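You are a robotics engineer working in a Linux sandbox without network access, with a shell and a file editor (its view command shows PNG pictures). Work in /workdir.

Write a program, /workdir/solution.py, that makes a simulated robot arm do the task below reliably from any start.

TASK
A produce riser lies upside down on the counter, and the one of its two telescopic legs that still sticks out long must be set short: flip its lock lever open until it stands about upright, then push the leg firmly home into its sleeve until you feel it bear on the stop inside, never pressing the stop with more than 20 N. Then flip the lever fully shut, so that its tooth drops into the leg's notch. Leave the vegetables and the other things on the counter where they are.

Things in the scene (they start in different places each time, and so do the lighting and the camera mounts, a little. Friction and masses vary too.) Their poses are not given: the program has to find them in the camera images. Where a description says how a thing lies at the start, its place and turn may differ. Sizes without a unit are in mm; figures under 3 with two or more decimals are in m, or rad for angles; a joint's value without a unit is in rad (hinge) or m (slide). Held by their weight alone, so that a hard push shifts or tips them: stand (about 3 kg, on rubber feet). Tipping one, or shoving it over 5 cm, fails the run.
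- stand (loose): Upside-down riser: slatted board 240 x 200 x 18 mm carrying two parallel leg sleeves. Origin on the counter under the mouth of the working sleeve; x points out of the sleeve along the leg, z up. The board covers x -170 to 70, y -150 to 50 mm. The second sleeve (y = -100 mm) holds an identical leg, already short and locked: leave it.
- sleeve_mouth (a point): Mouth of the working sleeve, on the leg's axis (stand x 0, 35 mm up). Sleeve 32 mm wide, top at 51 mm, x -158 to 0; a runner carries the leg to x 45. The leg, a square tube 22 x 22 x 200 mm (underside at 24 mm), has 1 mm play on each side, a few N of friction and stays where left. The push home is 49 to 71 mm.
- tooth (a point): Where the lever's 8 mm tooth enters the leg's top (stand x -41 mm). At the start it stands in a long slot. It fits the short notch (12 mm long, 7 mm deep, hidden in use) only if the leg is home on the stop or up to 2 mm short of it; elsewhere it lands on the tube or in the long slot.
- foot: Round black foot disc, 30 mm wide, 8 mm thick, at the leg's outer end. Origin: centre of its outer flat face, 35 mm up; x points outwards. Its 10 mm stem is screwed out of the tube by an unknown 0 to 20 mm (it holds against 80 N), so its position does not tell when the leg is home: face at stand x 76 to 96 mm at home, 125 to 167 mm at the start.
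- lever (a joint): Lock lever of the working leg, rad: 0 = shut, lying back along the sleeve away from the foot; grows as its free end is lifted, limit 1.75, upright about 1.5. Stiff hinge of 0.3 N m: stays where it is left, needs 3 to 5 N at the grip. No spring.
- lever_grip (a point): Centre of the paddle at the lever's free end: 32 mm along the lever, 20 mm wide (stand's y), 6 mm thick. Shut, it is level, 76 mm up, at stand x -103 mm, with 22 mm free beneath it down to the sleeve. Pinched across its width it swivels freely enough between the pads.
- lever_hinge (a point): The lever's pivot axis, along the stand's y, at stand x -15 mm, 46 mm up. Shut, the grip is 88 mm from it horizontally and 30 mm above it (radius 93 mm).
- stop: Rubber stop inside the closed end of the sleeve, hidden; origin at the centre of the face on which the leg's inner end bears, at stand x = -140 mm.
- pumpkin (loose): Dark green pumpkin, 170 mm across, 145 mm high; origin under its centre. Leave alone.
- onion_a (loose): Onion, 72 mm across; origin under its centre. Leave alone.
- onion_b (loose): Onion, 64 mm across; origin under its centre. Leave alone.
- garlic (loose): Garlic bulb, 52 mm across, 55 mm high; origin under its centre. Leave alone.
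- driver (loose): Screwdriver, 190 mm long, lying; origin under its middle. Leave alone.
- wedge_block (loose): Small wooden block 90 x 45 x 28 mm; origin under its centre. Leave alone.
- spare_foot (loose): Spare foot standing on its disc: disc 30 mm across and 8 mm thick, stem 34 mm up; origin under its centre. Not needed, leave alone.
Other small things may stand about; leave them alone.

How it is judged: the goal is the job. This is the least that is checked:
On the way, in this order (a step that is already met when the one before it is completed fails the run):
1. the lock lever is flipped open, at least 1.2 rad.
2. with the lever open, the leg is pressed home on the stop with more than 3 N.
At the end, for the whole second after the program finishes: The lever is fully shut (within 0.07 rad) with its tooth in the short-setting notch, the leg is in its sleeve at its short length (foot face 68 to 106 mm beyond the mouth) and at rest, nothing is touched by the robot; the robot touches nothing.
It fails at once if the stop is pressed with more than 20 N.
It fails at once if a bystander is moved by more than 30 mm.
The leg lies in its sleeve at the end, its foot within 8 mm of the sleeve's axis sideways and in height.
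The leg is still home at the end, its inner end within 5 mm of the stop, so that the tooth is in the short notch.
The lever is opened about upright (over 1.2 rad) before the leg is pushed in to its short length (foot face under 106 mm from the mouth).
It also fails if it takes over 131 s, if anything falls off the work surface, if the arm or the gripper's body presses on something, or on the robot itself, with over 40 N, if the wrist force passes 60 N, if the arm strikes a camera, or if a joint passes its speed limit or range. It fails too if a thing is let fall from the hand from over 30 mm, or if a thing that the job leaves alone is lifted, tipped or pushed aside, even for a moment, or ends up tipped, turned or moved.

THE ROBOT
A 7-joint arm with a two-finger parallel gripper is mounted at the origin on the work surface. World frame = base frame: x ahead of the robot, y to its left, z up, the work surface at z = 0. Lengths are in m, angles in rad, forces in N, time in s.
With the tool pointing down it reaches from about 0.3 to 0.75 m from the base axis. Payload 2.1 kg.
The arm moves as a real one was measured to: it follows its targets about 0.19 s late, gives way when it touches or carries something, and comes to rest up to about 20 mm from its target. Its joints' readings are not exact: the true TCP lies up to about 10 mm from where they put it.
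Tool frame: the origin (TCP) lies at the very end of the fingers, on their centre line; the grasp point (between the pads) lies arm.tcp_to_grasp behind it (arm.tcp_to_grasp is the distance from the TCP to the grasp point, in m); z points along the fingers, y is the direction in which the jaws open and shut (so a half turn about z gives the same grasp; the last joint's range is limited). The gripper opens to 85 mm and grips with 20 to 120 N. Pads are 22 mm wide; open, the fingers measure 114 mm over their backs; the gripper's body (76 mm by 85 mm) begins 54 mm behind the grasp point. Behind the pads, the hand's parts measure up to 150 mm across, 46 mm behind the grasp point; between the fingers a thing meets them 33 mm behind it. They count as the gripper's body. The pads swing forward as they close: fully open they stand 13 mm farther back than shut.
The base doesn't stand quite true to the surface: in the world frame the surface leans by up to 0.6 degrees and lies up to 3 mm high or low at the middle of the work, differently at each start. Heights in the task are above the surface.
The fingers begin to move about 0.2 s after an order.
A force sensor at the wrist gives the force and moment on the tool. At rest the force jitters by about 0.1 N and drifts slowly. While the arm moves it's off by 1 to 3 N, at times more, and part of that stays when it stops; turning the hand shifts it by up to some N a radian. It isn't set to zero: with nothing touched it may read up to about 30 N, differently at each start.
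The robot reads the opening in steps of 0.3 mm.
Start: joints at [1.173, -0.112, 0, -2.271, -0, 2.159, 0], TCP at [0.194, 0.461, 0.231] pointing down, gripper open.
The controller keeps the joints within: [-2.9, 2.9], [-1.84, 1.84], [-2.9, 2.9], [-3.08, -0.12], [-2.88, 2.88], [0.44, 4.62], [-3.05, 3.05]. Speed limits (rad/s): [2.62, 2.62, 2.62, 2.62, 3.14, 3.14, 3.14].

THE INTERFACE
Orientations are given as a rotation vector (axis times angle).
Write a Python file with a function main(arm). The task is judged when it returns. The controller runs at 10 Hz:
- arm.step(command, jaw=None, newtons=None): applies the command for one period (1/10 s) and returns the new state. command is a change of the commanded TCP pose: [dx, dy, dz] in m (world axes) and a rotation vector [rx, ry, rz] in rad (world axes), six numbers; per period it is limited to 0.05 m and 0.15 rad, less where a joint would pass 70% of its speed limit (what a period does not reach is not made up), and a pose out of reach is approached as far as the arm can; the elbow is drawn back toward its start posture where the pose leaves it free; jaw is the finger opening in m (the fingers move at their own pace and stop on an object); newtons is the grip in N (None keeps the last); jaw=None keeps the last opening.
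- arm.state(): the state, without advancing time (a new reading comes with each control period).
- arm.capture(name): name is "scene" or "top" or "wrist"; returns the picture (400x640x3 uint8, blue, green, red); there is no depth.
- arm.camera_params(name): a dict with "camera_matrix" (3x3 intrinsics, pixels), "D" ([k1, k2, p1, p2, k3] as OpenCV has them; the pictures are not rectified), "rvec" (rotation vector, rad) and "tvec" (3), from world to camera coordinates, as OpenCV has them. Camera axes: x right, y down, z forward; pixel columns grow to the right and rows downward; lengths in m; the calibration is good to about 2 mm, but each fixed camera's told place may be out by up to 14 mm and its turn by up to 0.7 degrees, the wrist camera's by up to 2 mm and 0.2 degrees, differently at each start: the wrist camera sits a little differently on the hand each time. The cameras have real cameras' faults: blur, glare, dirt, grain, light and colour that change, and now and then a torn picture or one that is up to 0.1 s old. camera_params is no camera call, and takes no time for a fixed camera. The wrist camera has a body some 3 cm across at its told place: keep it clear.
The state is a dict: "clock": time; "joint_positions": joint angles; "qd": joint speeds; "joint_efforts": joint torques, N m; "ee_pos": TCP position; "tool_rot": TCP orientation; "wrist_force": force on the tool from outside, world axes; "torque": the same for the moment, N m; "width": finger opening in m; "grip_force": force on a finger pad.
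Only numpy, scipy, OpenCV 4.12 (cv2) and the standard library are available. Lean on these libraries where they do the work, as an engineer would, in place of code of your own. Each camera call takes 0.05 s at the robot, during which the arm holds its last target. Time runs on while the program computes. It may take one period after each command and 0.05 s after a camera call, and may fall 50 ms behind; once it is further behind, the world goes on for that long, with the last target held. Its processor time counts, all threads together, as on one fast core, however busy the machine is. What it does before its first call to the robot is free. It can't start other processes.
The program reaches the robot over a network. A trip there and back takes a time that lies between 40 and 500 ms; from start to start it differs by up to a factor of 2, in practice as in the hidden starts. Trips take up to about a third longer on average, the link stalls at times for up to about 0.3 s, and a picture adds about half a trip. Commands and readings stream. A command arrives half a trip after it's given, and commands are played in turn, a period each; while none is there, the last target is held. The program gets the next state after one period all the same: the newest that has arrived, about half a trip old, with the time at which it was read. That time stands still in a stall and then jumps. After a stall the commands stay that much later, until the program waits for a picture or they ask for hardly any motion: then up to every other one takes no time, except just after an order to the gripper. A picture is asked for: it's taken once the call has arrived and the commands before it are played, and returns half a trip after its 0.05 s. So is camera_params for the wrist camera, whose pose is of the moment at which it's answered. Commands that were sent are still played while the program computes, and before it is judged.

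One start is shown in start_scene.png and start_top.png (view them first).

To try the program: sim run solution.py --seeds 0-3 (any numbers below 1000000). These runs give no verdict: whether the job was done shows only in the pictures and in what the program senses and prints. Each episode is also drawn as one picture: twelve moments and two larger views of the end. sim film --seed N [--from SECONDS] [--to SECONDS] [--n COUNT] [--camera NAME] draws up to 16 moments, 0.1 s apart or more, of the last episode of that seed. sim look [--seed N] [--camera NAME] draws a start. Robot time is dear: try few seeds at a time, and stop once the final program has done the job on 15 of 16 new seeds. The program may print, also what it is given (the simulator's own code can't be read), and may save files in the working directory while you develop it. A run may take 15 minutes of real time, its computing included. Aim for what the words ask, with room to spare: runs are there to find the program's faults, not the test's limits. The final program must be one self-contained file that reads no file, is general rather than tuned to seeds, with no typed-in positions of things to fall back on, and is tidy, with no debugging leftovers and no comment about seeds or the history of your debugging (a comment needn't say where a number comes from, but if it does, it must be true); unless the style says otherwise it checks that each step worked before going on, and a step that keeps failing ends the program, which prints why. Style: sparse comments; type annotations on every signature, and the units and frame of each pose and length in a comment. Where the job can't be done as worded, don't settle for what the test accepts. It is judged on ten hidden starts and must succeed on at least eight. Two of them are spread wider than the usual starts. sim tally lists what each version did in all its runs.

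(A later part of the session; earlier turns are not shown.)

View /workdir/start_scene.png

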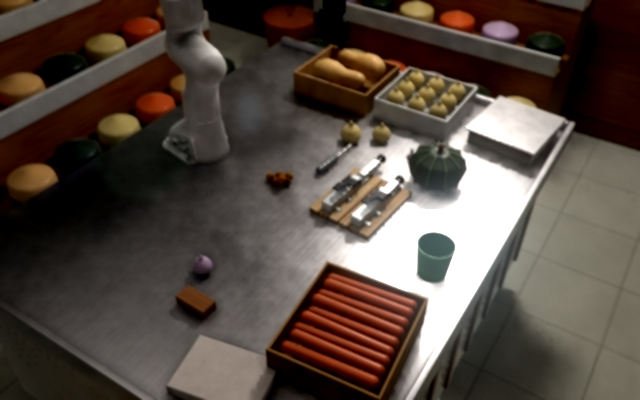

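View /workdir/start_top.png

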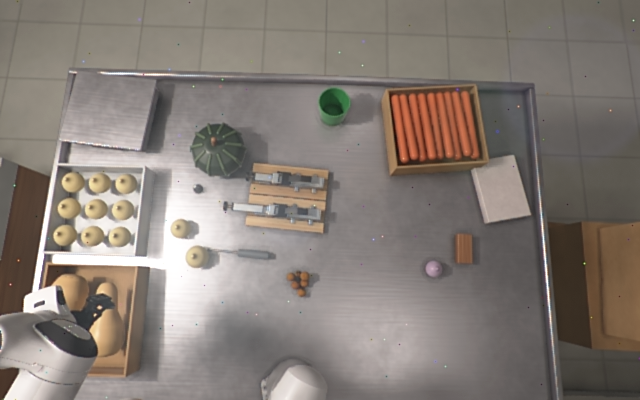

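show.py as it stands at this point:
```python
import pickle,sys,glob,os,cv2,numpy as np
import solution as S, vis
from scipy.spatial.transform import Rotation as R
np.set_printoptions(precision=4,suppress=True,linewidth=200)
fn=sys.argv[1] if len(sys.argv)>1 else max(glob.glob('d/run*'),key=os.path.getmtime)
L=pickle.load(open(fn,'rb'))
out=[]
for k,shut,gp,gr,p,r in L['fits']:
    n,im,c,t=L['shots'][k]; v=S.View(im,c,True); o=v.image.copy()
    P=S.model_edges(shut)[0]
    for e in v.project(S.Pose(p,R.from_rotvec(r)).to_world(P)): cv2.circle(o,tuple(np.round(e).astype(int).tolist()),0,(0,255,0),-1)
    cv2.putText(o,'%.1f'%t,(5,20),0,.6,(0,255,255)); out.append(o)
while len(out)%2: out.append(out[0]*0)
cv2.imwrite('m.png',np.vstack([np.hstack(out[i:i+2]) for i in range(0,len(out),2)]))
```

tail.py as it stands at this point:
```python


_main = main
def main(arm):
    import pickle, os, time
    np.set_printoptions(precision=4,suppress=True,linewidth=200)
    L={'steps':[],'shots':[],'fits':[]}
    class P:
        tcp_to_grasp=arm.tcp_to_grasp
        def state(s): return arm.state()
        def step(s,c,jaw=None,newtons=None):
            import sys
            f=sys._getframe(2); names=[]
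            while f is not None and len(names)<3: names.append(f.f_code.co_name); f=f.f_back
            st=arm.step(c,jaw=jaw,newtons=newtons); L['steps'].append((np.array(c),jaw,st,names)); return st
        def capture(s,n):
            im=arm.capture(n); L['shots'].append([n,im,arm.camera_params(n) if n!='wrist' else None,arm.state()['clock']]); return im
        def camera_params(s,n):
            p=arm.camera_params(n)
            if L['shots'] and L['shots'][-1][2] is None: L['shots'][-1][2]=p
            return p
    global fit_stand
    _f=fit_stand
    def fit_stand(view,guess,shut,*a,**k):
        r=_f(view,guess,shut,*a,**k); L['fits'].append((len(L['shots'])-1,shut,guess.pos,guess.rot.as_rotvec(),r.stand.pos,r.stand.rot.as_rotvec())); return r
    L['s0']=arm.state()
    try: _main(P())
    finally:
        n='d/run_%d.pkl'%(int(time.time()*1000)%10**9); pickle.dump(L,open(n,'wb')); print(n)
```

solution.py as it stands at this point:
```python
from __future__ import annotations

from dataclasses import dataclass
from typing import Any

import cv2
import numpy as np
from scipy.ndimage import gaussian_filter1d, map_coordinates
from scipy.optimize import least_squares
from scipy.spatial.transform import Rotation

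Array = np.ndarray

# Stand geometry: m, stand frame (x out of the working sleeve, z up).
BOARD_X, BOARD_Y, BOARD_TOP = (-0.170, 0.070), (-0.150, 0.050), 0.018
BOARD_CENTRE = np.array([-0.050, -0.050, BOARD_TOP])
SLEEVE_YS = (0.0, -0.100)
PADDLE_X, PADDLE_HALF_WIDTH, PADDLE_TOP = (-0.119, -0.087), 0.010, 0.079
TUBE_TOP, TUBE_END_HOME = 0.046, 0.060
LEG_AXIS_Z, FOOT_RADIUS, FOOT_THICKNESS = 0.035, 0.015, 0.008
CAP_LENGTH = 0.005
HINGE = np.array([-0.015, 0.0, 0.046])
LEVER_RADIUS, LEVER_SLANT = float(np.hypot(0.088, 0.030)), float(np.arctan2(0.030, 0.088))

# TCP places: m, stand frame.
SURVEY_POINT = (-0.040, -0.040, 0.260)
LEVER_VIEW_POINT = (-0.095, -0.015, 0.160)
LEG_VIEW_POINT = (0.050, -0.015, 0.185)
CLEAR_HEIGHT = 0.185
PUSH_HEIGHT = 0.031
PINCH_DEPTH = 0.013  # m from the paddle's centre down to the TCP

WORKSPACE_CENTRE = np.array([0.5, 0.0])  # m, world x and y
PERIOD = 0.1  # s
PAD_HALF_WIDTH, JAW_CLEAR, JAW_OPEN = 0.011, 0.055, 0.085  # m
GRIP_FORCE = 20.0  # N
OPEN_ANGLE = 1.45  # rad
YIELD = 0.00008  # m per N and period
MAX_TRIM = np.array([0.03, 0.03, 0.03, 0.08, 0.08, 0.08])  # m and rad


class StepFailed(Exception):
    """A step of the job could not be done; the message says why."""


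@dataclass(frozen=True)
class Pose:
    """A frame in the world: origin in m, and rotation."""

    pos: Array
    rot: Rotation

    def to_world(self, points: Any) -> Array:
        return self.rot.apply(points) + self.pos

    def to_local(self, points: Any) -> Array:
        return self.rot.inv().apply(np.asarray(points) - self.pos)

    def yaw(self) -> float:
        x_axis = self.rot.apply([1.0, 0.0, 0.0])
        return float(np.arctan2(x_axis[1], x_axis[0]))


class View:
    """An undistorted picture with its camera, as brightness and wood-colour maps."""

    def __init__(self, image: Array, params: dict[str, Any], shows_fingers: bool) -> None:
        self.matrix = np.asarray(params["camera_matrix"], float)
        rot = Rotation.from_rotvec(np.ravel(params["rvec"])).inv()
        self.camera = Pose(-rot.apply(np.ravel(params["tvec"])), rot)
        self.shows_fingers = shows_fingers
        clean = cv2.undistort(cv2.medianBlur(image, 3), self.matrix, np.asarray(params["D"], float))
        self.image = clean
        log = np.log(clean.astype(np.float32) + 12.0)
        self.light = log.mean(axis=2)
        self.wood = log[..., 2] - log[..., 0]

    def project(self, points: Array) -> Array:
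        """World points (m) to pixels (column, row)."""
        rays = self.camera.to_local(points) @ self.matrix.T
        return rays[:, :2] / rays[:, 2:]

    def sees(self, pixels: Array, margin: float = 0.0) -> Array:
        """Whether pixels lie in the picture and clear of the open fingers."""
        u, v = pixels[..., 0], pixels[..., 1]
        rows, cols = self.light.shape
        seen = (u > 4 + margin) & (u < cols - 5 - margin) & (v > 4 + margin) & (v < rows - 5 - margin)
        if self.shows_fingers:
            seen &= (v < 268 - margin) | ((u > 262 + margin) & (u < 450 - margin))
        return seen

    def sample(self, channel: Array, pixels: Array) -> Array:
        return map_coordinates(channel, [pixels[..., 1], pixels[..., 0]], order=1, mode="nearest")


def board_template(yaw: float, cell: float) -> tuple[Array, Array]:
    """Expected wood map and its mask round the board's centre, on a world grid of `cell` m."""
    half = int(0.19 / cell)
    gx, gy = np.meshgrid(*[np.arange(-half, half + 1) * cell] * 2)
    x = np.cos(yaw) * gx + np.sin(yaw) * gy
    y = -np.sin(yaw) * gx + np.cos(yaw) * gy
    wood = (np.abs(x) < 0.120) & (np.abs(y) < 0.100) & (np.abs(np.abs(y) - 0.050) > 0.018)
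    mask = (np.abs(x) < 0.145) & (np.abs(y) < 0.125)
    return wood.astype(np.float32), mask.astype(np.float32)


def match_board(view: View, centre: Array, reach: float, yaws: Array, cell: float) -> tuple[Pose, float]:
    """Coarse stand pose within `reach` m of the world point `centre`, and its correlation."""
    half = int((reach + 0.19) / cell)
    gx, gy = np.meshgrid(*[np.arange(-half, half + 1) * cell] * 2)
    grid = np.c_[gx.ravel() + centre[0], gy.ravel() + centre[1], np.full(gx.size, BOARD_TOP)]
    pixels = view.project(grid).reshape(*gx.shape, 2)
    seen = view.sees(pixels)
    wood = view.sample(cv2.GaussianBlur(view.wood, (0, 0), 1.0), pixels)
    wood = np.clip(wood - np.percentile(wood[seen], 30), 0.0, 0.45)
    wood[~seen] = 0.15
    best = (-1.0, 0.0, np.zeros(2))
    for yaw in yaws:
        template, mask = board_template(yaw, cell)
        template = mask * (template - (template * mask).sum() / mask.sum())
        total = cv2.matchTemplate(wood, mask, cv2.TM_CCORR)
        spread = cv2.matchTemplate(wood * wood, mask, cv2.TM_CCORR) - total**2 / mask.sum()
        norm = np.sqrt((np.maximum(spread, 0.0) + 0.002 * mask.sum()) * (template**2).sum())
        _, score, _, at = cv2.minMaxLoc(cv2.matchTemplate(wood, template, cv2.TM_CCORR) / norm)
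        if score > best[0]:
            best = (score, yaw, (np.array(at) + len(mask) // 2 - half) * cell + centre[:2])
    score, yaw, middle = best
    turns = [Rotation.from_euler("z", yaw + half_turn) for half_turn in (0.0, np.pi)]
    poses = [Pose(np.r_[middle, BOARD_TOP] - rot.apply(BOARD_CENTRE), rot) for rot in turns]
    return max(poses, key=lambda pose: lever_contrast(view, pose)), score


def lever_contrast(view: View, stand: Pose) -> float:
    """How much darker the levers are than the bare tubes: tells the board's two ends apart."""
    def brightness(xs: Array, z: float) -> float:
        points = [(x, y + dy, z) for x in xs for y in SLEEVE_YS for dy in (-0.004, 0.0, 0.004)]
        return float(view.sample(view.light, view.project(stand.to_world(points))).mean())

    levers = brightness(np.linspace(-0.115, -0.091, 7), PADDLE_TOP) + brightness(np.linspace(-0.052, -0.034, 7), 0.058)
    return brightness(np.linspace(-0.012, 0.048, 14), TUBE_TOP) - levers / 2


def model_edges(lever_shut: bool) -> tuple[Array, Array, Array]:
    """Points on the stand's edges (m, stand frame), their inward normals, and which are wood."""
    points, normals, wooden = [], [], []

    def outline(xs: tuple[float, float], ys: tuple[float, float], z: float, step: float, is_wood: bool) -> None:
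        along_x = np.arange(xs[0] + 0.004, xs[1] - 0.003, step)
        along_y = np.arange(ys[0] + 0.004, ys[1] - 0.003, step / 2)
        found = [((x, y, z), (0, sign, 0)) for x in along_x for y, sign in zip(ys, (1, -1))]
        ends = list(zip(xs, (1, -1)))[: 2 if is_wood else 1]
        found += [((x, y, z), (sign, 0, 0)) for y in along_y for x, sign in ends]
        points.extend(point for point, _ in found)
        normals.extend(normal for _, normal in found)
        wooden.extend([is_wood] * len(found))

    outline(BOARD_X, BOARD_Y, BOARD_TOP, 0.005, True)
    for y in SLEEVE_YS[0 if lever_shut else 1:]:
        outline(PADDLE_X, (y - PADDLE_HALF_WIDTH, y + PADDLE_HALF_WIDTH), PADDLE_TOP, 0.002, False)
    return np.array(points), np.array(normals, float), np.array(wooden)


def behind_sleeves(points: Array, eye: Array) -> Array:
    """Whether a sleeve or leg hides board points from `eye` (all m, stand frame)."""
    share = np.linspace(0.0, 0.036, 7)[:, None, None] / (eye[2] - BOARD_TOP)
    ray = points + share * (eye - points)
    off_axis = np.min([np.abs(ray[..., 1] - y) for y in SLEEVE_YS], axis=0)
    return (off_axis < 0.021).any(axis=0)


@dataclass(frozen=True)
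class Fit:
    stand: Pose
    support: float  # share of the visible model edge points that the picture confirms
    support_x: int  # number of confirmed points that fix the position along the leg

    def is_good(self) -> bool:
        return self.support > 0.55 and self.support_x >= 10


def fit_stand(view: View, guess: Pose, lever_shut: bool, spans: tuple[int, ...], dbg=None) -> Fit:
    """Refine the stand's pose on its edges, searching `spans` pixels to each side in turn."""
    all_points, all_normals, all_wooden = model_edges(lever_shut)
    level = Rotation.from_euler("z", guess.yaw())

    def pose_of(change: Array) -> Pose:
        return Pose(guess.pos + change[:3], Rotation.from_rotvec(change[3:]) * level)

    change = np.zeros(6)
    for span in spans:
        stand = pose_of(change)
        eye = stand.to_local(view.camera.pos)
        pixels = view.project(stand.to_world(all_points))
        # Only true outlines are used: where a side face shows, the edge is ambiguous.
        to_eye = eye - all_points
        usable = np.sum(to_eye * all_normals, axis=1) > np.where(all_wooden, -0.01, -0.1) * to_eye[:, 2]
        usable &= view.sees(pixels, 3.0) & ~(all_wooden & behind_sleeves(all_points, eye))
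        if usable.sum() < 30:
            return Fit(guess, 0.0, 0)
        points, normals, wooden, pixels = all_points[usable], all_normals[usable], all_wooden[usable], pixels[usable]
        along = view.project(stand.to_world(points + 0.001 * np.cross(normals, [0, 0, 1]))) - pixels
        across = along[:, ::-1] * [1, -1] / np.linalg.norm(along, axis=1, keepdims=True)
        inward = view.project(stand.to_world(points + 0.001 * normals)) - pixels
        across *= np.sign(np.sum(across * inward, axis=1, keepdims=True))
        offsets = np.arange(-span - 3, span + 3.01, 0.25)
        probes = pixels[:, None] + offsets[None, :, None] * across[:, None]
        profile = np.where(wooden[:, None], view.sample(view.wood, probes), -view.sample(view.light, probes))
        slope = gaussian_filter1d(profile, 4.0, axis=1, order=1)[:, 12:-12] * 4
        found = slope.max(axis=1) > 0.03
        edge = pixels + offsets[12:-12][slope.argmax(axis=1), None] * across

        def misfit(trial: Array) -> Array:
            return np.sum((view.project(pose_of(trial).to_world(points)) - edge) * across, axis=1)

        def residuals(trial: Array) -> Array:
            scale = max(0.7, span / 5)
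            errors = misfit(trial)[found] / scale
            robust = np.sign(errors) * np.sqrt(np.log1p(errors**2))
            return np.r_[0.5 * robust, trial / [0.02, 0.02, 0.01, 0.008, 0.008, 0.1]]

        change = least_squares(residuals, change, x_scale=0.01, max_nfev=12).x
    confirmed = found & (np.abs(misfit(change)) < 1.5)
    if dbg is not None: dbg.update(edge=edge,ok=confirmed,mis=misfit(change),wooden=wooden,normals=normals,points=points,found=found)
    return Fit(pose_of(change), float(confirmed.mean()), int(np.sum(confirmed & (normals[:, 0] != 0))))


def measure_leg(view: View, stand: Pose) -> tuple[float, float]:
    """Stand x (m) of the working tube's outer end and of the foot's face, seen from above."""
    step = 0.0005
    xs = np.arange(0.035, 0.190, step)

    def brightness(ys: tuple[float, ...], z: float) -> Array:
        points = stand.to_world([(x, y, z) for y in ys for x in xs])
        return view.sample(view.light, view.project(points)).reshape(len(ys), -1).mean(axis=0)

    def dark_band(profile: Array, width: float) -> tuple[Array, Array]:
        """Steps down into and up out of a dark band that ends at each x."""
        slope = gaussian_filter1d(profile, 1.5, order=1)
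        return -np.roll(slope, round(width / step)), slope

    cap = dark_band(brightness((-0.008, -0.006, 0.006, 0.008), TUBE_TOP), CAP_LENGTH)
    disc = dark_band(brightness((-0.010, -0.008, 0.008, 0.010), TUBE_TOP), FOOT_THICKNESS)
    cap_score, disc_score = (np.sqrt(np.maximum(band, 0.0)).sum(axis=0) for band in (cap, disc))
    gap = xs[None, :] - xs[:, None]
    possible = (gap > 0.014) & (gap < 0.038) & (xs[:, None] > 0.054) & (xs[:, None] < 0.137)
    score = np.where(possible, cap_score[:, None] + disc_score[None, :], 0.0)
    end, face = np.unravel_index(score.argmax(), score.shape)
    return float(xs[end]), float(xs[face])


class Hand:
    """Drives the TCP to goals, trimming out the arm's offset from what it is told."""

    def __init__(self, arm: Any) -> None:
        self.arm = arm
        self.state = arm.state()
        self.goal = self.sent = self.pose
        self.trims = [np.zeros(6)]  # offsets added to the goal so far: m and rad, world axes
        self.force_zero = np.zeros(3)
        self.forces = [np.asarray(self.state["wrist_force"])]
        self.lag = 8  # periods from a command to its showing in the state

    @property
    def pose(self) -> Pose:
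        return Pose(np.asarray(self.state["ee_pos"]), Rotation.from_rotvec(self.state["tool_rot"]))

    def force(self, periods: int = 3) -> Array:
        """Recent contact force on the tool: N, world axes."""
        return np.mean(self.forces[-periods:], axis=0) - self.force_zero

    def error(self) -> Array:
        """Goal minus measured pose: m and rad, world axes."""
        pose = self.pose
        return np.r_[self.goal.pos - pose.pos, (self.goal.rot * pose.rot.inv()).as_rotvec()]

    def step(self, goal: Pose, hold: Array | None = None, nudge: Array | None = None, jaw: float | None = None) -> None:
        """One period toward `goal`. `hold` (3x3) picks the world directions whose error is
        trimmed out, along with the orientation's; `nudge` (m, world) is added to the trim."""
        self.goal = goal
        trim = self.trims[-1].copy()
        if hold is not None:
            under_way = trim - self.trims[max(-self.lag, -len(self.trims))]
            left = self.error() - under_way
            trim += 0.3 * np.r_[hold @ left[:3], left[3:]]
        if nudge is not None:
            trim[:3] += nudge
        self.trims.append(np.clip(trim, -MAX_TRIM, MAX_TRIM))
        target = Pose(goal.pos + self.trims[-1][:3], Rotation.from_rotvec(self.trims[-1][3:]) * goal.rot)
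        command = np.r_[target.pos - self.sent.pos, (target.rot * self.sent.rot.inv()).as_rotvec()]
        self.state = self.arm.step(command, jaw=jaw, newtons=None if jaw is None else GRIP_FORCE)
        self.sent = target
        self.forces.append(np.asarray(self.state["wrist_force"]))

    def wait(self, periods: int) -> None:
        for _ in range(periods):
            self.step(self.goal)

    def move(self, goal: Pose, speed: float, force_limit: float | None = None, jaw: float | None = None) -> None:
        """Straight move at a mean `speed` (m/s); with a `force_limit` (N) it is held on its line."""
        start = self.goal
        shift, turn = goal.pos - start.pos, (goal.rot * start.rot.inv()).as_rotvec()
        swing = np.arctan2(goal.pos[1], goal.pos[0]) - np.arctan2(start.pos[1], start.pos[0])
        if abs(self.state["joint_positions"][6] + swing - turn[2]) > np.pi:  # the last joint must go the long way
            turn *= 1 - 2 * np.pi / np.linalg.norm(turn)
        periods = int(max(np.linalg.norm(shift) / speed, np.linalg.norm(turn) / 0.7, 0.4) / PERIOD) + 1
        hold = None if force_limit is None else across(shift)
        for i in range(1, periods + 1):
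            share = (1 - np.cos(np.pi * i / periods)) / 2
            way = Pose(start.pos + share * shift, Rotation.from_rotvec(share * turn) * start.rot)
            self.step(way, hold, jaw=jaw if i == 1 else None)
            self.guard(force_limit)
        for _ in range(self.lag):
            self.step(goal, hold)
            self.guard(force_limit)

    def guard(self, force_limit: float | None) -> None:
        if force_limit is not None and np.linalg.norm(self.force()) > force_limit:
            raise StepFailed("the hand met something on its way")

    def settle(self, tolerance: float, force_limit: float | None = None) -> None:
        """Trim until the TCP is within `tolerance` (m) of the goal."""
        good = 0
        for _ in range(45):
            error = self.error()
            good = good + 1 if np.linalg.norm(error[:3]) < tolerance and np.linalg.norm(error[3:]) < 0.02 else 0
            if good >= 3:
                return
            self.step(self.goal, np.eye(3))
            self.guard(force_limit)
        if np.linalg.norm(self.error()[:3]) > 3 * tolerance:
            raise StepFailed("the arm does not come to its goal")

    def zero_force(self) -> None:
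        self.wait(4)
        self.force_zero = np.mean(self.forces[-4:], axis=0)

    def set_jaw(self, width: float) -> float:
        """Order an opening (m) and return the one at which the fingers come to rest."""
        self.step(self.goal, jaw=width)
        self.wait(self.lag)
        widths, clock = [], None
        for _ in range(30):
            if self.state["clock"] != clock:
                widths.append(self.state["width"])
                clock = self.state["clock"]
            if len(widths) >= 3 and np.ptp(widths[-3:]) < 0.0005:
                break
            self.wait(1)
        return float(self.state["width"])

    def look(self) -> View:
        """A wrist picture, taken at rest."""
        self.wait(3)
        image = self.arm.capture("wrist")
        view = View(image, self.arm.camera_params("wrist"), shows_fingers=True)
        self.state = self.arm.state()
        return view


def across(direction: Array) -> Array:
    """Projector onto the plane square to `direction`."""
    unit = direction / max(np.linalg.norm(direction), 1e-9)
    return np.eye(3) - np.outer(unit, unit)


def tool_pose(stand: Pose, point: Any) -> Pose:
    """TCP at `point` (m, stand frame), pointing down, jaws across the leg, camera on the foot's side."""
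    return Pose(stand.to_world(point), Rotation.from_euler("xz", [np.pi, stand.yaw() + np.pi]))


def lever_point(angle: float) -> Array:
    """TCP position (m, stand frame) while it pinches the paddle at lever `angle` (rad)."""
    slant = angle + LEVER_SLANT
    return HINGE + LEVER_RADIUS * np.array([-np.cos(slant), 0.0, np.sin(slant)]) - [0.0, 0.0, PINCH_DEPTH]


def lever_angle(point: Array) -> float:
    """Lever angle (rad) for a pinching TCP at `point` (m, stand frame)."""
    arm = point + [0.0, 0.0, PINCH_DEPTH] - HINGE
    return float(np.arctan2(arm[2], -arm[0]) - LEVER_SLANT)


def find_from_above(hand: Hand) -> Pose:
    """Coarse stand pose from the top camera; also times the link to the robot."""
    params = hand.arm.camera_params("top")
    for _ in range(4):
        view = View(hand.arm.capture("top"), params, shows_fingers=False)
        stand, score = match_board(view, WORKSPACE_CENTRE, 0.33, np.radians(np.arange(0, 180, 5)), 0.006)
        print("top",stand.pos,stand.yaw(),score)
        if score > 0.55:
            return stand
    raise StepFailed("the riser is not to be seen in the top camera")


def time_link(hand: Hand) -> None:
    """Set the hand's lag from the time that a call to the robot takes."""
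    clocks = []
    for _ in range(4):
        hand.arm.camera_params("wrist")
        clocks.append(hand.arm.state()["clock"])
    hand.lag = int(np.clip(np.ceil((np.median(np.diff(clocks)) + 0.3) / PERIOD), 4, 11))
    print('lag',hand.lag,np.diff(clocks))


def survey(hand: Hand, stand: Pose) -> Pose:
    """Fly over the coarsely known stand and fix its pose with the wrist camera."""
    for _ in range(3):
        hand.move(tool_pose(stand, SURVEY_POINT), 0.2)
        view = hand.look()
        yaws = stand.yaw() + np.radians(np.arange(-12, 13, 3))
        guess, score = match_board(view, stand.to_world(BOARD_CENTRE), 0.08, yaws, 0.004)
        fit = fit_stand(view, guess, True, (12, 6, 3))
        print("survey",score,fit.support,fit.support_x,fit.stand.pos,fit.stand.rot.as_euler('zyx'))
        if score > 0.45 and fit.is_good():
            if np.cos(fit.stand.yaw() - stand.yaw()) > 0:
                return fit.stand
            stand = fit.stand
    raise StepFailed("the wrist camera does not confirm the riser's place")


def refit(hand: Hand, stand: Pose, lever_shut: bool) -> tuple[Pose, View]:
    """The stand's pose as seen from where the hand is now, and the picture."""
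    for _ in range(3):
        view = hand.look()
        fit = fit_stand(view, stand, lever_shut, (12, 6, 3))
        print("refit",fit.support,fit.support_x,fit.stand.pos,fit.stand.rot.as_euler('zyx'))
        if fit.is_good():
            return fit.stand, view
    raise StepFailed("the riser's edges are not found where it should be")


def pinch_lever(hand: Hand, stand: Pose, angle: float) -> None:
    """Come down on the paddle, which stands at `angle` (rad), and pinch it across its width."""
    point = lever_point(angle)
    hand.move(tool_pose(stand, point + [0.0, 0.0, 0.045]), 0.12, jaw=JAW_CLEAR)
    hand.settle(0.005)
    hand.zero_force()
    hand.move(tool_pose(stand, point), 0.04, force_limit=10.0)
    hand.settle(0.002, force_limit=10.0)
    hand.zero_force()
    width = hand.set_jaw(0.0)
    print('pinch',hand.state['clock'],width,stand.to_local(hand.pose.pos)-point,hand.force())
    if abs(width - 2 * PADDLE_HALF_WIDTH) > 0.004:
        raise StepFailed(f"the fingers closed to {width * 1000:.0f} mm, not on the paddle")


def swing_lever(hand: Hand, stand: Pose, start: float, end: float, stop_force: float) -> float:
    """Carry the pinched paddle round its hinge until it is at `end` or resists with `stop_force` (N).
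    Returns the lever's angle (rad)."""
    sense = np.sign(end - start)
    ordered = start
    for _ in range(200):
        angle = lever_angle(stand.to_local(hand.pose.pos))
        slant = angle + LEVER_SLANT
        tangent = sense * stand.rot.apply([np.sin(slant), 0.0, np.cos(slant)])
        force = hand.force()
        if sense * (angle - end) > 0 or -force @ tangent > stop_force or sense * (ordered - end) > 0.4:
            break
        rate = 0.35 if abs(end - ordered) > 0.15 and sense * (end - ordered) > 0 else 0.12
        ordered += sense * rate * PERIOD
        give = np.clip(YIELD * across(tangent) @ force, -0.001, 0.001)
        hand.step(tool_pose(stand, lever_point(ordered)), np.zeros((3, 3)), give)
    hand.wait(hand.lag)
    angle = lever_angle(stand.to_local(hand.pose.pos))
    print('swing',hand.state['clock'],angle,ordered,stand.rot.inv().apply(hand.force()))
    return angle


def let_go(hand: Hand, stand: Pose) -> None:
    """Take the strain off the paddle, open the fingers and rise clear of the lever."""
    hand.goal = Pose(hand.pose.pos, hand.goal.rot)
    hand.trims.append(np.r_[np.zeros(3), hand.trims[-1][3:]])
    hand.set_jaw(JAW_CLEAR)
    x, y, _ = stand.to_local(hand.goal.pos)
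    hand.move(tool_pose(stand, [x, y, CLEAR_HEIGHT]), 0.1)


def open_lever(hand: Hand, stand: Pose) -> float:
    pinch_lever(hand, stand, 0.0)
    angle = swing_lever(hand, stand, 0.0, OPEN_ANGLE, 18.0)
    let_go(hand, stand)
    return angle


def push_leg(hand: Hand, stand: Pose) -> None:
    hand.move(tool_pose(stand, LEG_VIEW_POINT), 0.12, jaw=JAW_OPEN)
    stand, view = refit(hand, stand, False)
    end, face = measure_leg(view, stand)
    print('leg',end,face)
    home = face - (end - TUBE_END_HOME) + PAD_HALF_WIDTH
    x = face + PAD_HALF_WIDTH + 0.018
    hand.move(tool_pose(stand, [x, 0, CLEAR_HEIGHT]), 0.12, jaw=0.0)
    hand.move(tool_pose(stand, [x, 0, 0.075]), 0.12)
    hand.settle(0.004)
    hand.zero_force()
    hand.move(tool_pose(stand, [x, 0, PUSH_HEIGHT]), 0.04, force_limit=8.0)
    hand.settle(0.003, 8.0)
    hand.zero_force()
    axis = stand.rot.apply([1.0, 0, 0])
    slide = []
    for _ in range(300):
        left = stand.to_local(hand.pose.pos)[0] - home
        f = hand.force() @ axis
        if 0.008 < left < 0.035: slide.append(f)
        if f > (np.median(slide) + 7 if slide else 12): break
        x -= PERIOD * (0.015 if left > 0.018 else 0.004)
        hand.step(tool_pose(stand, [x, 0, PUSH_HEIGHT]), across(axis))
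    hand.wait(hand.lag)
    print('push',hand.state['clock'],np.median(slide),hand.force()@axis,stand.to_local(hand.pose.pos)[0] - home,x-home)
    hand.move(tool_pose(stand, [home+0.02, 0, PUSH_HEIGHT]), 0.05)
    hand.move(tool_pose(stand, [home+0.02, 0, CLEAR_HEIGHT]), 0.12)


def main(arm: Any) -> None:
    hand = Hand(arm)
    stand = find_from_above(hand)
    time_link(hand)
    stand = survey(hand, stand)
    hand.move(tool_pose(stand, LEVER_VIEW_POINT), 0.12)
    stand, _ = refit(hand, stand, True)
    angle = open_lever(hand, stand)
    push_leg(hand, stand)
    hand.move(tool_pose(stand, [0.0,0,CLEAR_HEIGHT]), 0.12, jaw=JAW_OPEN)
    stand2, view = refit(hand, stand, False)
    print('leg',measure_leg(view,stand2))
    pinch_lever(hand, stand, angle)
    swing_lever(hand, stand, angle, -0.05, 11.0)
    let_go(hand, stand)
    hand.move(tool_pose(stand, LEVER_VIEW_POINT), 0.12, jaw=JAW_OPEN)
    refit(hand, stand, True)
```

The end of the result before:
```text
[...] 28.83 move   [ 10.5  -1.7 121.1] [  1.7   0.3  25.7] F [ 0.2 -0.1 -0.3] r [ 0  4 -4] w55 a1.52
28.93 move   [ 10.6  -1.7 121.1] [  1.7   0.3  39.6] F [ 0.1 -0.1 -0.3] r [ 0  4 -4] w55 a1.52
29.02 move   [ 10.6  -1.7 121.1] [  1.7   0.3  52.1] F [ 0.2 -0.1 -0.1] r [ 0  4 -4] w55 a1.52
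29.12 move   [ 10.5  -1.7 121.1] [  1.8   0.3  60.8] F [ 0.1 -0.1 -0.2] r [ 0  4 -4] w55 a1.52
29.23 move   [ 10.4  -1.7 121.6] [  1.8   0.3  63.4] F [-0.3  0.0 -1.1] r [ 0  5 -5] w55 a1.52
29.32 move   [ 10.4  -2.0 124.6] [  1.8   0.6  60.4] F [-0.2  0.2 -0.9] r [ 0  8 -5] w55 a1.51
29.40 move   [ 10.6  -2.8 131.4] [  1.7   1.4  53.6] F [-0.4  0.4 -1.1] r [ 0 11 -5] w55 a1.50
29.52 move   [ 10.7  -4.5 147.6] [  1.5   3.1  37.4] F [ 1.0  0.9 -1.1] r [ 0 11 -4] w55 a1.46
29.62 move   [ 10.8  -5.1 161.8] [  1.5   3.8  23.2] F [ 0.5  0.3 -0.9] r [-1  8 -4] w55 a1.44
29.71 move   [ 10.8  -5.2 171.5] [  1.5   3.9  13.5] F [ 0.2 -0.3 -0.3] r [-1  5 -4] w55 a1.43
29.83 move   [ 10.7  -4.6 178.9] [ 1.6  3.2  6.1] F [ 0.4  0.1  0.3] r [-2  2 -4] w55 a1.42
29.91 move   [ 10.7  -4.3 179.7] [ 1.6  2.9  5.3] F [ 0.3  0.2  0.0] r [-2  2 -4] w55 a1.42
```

```bash
cd /workdir; python3 - <<'E'
s=open('solution.py').read()
s=s.replace('''        # Only true outlines are used: where a side face shows, the edge is ambiguous.
        to_eye = eye - all_points
        usable = np.sum(to_eye * all_normals, axis=1) > np.where(all_wooden, -0.01, -0.1) * to_eye[:, 2]
        usable &= view.sees(pixels, 3.0) & ~(all_wooden & behind_sleeves(all_points, eye))
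''','''        usable = all_wooden & ~behind_sleeves(top_points, eye) | ~all_wooden & (side_shown < 0.1)
        usable &= view.sees(pixels, 3.0)
''').replace('''        pixels = view.project(stand.to_world(all_points))
''','''        side_shown = np.sum((top_points - eye) * all_normals, axis=1) / (eye[2] - top_points[:, 2])
        all_points = top_points.copy()
        all_points[all_wooden & (side_shown > 0), 2] = 0.0  # the board's outline is then its lower edge
        pixels = view.project(stand.to_world(all_points))
''').replace("all_points, all_normals, all_wooden = model_edges","top_points, all_normals, all_wooden = model_edges")
s=s[:s.index('def find_from_above')]+'''def time_link(hand: Hand) -> None:
    """Set the hand's lag from the time that a call to the robot takes."""
    clocks = []
    for _ in range(4):
        hand.arm.camera_params("wrist")
        clocks.append(hand.arm.state()["clock"])
    hand.lag = int(np.clip(np.ceil((np.median(np.diff(clocks)) + 0.3) / PERIOD), 4, 11))


def find_from_above(hand: Hand) -> Pose:
    """Coarse stand pose from the top camera."""
    params = hand.arm.camera_params("top")
    for _ in range(4):
        view = View(hand.arm.capture("top"), params, shows_fingers=False)
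        stand, score = match_board(view, WORKSPACE_CENTRE, 0.33, np.radians(np.arange(0, 180, 5)), 0.006)
        if score > 0.55:
            return stand
    raise StepFailed("the riser is not to be seen in the top camera")


def survey(hand: Hand, stand: Pose) -> Pose:
    """Fly over the coarsely known stand and fix its pose with the wrist camera."""
    for _ in range(3):
        hand.move(tool_pose(stand, SURVEY_POINT), 0.2)
        view = hand.look()
        yaws = stand.yaw() + np.radians(np.arange(-12, 13, 3))
        guess, score = match_board(view, stand.to_world(BOARD_CENTRE), 0.08, yaws, 0.004)
        fit = fit_stand(view, guess, lever_shut=True)
        if score > 0.45 and fit.is_good():
            if np.cos(fit.stand.yaw() - stand.yaw()) > 0:
                return fit.stand
            stand = fit.stand
    raise StepFailed("the wrist camera does not confirm the riser's place")


def look_from(hand: Hand, stand: Pose, point: Any, lever_shut: bool) -> tuple[Pose, View]:
    """Take the TCP to `point` (m, stand frame); the stand's pose as seen from there, and the picture."""
    hand.move(tool_pose(stand, point), 0.12, jaw=JAW_OPEN)
    for _ in range(3):
        view = hand.look()
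        fit = fit_stand(view, stand, lever_shut)
        if fit.is_good():
            return fit.stand, view
    raise StepFailed("the riser's edges are not found where it should be")


def pinch_lever(hand: Hand, stand: Pose, angle: float) -> None:
    """Come down on the paddle, which stands at `angle` (rad), and pinch it across its width."""
    point = lever_point(angle)
    hand.move(tool_pose(stand, point + [0.0, 0.0, 0.045]), 0.12, jaw=JAW_CLEAR)
    hand.settle(0.005)
    hand.zero_force()
    hand.move(tool_pose(stand, point), 0.04, force_limit=10.0)
    hand.settle(0.002, force_limit=10.0)
    hand.zero_force()
    for width in (0.040, 0.032, 0.028, 0.025, 0.022, 0.019):  # meet the paddle gently
        hand.step(hand.goal, jaw=width)
    hand.set_jaw(0.0)
    check_pinch(hand)


def check_pinch(hand: Hand) -> None:
    width = hand.state["width"]
    if abs(width - 2 * PADDLE_HALF_WIDTH) > 0.004:
        raise StepFailed(f"the fingers are {width * 1000:.0f} mm apart, so not on the lever's paddle")


def swing_lever(hand: Hand, stand: Pose, start: float, opening: bool) -> float:
    """Carry the pinched paddle round its hinge from `start` (rad), to upright or down until
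    the lever bears on something. Returns the lever's angle (rad)."""
    sense, end = (1.0, OPEN_ANGLE) if opening else (-1.0, 0.0)
    ordered = start
    while sense * (ordered - end) < 0.5:
        angle = lever_angle(stand.to_local(hand.pose.pos))
        slant = angle + LEVER_SLANT
        tangent = sense * stand.rot.apply([np.sin(slant), 0.0, np.cos(slant)])
        resistance = -hand.force() @ tangent
        arrived = angle > end if opening else angle < 0.4 and resistance > SHUT_FORCE
        if arrived or resistance > JAM_FORCE:
            break
        rate = 0.35 if sense * (end - ordered) > 0.05 else 0.15 if opening else 0.08  # rad/s
        ordered += sense * rate * PERIOD
        give = np.clip(YIELD * across(tangent) @ hand.force(), -0.001, 0.001)
        hand.step(tool_pose(stand, lever_point(ordered)), hold=np.zeros((3, 3)), nudge=give)
    hand.wait(hand.lag)
    check_pinch(hand)
    return lever_angle(stand.to_local(hand.pose.pos))


def let_go(hand: Hand, stand: Pose) -> None:
    """Take the strain off, open the fingers and rise clear of the lever."""
    hand.relax()
    hand.set_jaw(JAW_CLEAR)
    x, y, _ = stand.to_local(hand.goal.pos)
    hand.move(tool_pose(stand, [x, y, CLEAR_HEIGHT]), 0.1)


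def work_lever(hand: Hand, stand: Pose, angle: float, opening: bool) -> float:
    """Pinch the lever at `angle` (rad), swing it and let go. Returns the angle it is left at."""
    try:
        pinch_lever(hand, stand, angle)
        return swing_lever(hand, stand, angle, opening)
    finally:
        let_go(hand, stand)


def open_lever(hand: Hand, stand: Pose, angle: float) -> float:
    """Raise the lever from `angle` (rad) to about upright. Returns its angle."""
    for _ in range(2):
        try:
            if angle < 0.4:
                stand, _ = look_from(hand, stand, LEVER_VIEW_POINT, lever_shut=angle == 0.0)
            angle = work_lever(hand, stand, angle, opening=True)
        except StepFailed as failure:
            print(f"opening the lever: {failure}")
        if angle > 1.3:
            return angle
    raise StepFailed("the lever does not open")


def press_home(hand: Hand, stand: Pose, home: float) -> bool:
    """Push along the leg until the force rises well over its sliding friction. `home` is the
    TCP's expected stand x (m) at the stop. Returns whether the stop was felt there."""
    axis = stand.rot.apply([1.0, 0.0, 0.0])
    x = stand.to_local(hand.goal.pos)[0]
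    sliding, friction = [], LEG_FRICTION
    for _ in range(3):
        while x > home - 0.07 and hand.force() @ axis < min(friction + STOP_FORCE, MAX_PUSH):
            left = stand.to_local(hand.pose.pos)[0] - home
            if 0.006 < left < 0.035:
                sliding.append(hand.force(1) @ axis)
            if len(sliding) > 8:
                friction = max(float(np.median(sliding)), 1.5)
            x -= PERIOD * (0.020 if left > 0.028 else 0.006)
            hand.step(tool_pose(stand, [x, 0.0, PUSH_HEIGHT]), hold=across(axis))
        hand.wait(hand.lag + 3)
        print('push',hand.state['clock'],friction,hand.force(5)@axis,stand.to_local(hand.pose.pos)[0] - home,x-home) #DBG
        if hand.force(5) @ axis > friction + STOP_FORCE - 1.5:
            return abs(stand.to_local(hand.pose.pos)[0] - home) < 0.010
    return False


def push_leg(hand: Hand, stand: Pose, tube_end: float, face: float) -> bool:
    """Push the foot with the side of the shut fingers; `tube_end` and `face` are stand x, m."""
    start = face + PAD_HALF_WIDTH + 0.014
    home = face + PAD_HALF_WIDTH - (tube_end - TUBE_END_HOME)
    hand.move(tool_pose(stand, [start, 0.0, 0.130]), 0.12, jaw=0.0)
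    hand.zero_force()
    try:
        hand.move(tool_pose(stand, [start, 0.0, 0.070]), 0.06, force_limit=8.0)
        hand.move(tool_pose(stand, [start, 0.0, PUSH_HEIGHT]), 0.03, force_limit=6.0)
        hand.settle(0.003, force_limit=6.0)
        hand.zero_force()
        felt = press_home(hand, stand, home)
        back = stand.to_local(hand.pose.pos)[0] + 0.015
        hand.move(tool_pose(stand, [back, 0.0, PUSH_HEIGHT]), 0.06)
        return felt
    finally:
        hand.move(tool_pose(stand, [stand.to_local(hand.goal.pos)[0], 0.0, CLEAR_HEIGHT]), 0.12)


def set_leg_short(hand: Hand, stand: Pose) -> Pose:
    """Push the leg onto its stop and see that it is home. Returns the stand's pose afterwards."""
    stand, view = look_from(hand, stand, LEG_VIEW_POINT, lever_shut=False)
    tube_end, face = measure_leg(view, stand)
    print('leg',tube_end,face) #DBG
    for _ in range(2):
        felt = False
        try:
            felt = push_leg(hand, stand, tube_end, face)
        except StepFailed as failure:
            print(f"pushing the leg: {failure}")
        stand, view = look_from(hand, stand, LEG_VIEW_POINT, lever_shut=False)
        tube_end, face = measure_leg(view, stand)
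        print('leg',tube_end,face) #DBG
        if felt and tube_end < TUBE_END_HOME + 0.003:
            return stand
    raise StepFailed("the leg does not go home on its stop")


def shut_lever(hand: Hand, stand: Pose, angle: float) -> float:
    """Lay the lever down from `angle` (rad) as far as it goes. Returns its angle."""
    for _ in range(2):
        try:
            return work_lever(hand, stand, angle, opening=False)
        except StepFailed as failure:
            print(f"shutting the lever: {failure}")
            stand, _ = look_from(hand, stand, LEG_VIEW_POINT, lever_shut=False)
    raise StepFailed("the lever cannot be brought down")


def do_job(hand: Hand) -> None:
    stand = find_from_above(hand)
    time_link(hand)
    stand = survey(hand, stand)
    angle = 0.0
    for _ in range(2):
        angle = open_lever(hand, stand, angle)
        print('open',hand.state['clock'],angle) #DBG
        stand = set_leg_short(hand, stand)
        angle = shut_lever(hand, stand, angle)
        print('shut',hand.state['clock'],angle,hand.lag) #DBG
        if angle < SHUT_ANGLE:
            return
    raise StepFailed("the lever's tooth does not drop into the notch")


def main(arm: Any) -> None:
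    try:
        do_job(Hand(arm))
    except StepFailed as failure:
        print(f"stopped: {failure}")
    else:
        print("done: the leg is short and locked")
'''
s=s.replace("lever_shut: bool, spans: tuple[int, ...], dbg=None)","lever_shut: bool)").replace('''on its edges, searching `spans` pixels to each side in turn."""''','''on its edges, narrowing the search for them in turn."""''').replace("for span in spans:","for span in (12, 6, 3):  # pixels to each side")
s=''.join(l for l in s.splitlines(True) if 'dbg is not' not in l)
s=s.replace('''    def zero_force''','''    def relax(self) -> None:
        """Make the place where the TCP is its goal, so that the arm stops pushing."""
        self.goal = Pose(self.pose.pos, self.goal.rot)
        self.trims = [np.r_[np.zeros(3), self.trims[-1][3:]]]

    def zero_force''')
s=s.replace("PUSH_HEIGHT = 0.031","PUSH_HEIGHT = 0.037").replace("OPEN_ANGLE = 1.45  # rad","""OPEN_ANGLE = 1.42  # rad
SHUT_ANGLE = 0.12  # rad; a tooth that lands on the tube leaves the lever at about 0.27
SHUT_FORCE, JAM_FORCE = 11.0, 18.0  # N at the paddle
LEG_FRICTION = 5.0  # N, assumed until it is measured
STOP_FORCE, MAX_PUSH = 7.0, 14.0  # N over the friction, and N in all""")
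open('solution.py','w').write(s)
t=open('tail.py').read()
t=t.replace("def fit_stand(view,guess,shut,*a,**k):\n        r=_f(view,guess,shut,*a,**k);","def fit_stand(view,guess,lever_shut):\n        shut=lever_shut; r=_f(view,guess,shut); print('fit %.2f'%r.support,r.support_x,r.stand.pos,r.stand.rot.as_euler('zyx'));")
open('tail.py','w').write(t)
E
cat solution.py tail.py > dev.py; sim run dev.py --seeds 0; python3 show.py
```

View /workdir/m.png

```text
seed 0: ran (78.31 s, 0.12 s of it while the program computed)
  peaks (forces smoothed over 0.04 s; joint_speed as a share of its limit): {'wrist_N': 16.04, 'joint_speed': 0.18}
  printed:
    fit 0.91 91 [ 0.5236 -0.0584  0.0088] [ 1.2015 -0.0028 -0.0099]
    fit 0.86 57 [ 0.5212 -0.0555  0.0084] [ 1.2086 -0.0041 -0.0117]
    open 29.2333 1.5277233346119532
    fit 0.96 33 [ 0.5262 -0.0567  0.0127] [ 1.2088 -0.0014 -0.0004]
    leg 0.12600000000000008 0.1530000000000001
    push 50.1333 1.5 10.215933552984072 0.002084751197183571 -0.02620000000000018
    fit 0.94 35 [ 0.5267 -0.0568  0.0132] [ 1.2065 -0.0005 -0.001 ]
    leg 0.060000000000000026 0.08700000000000005
    shut 76.65 -0.02896489561757304 7
    done: the leg is short and locked
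    d/run_219889602.pkl
seed 0 drawn, picture: /workdir/pics/film_4_0.png
1 run
```

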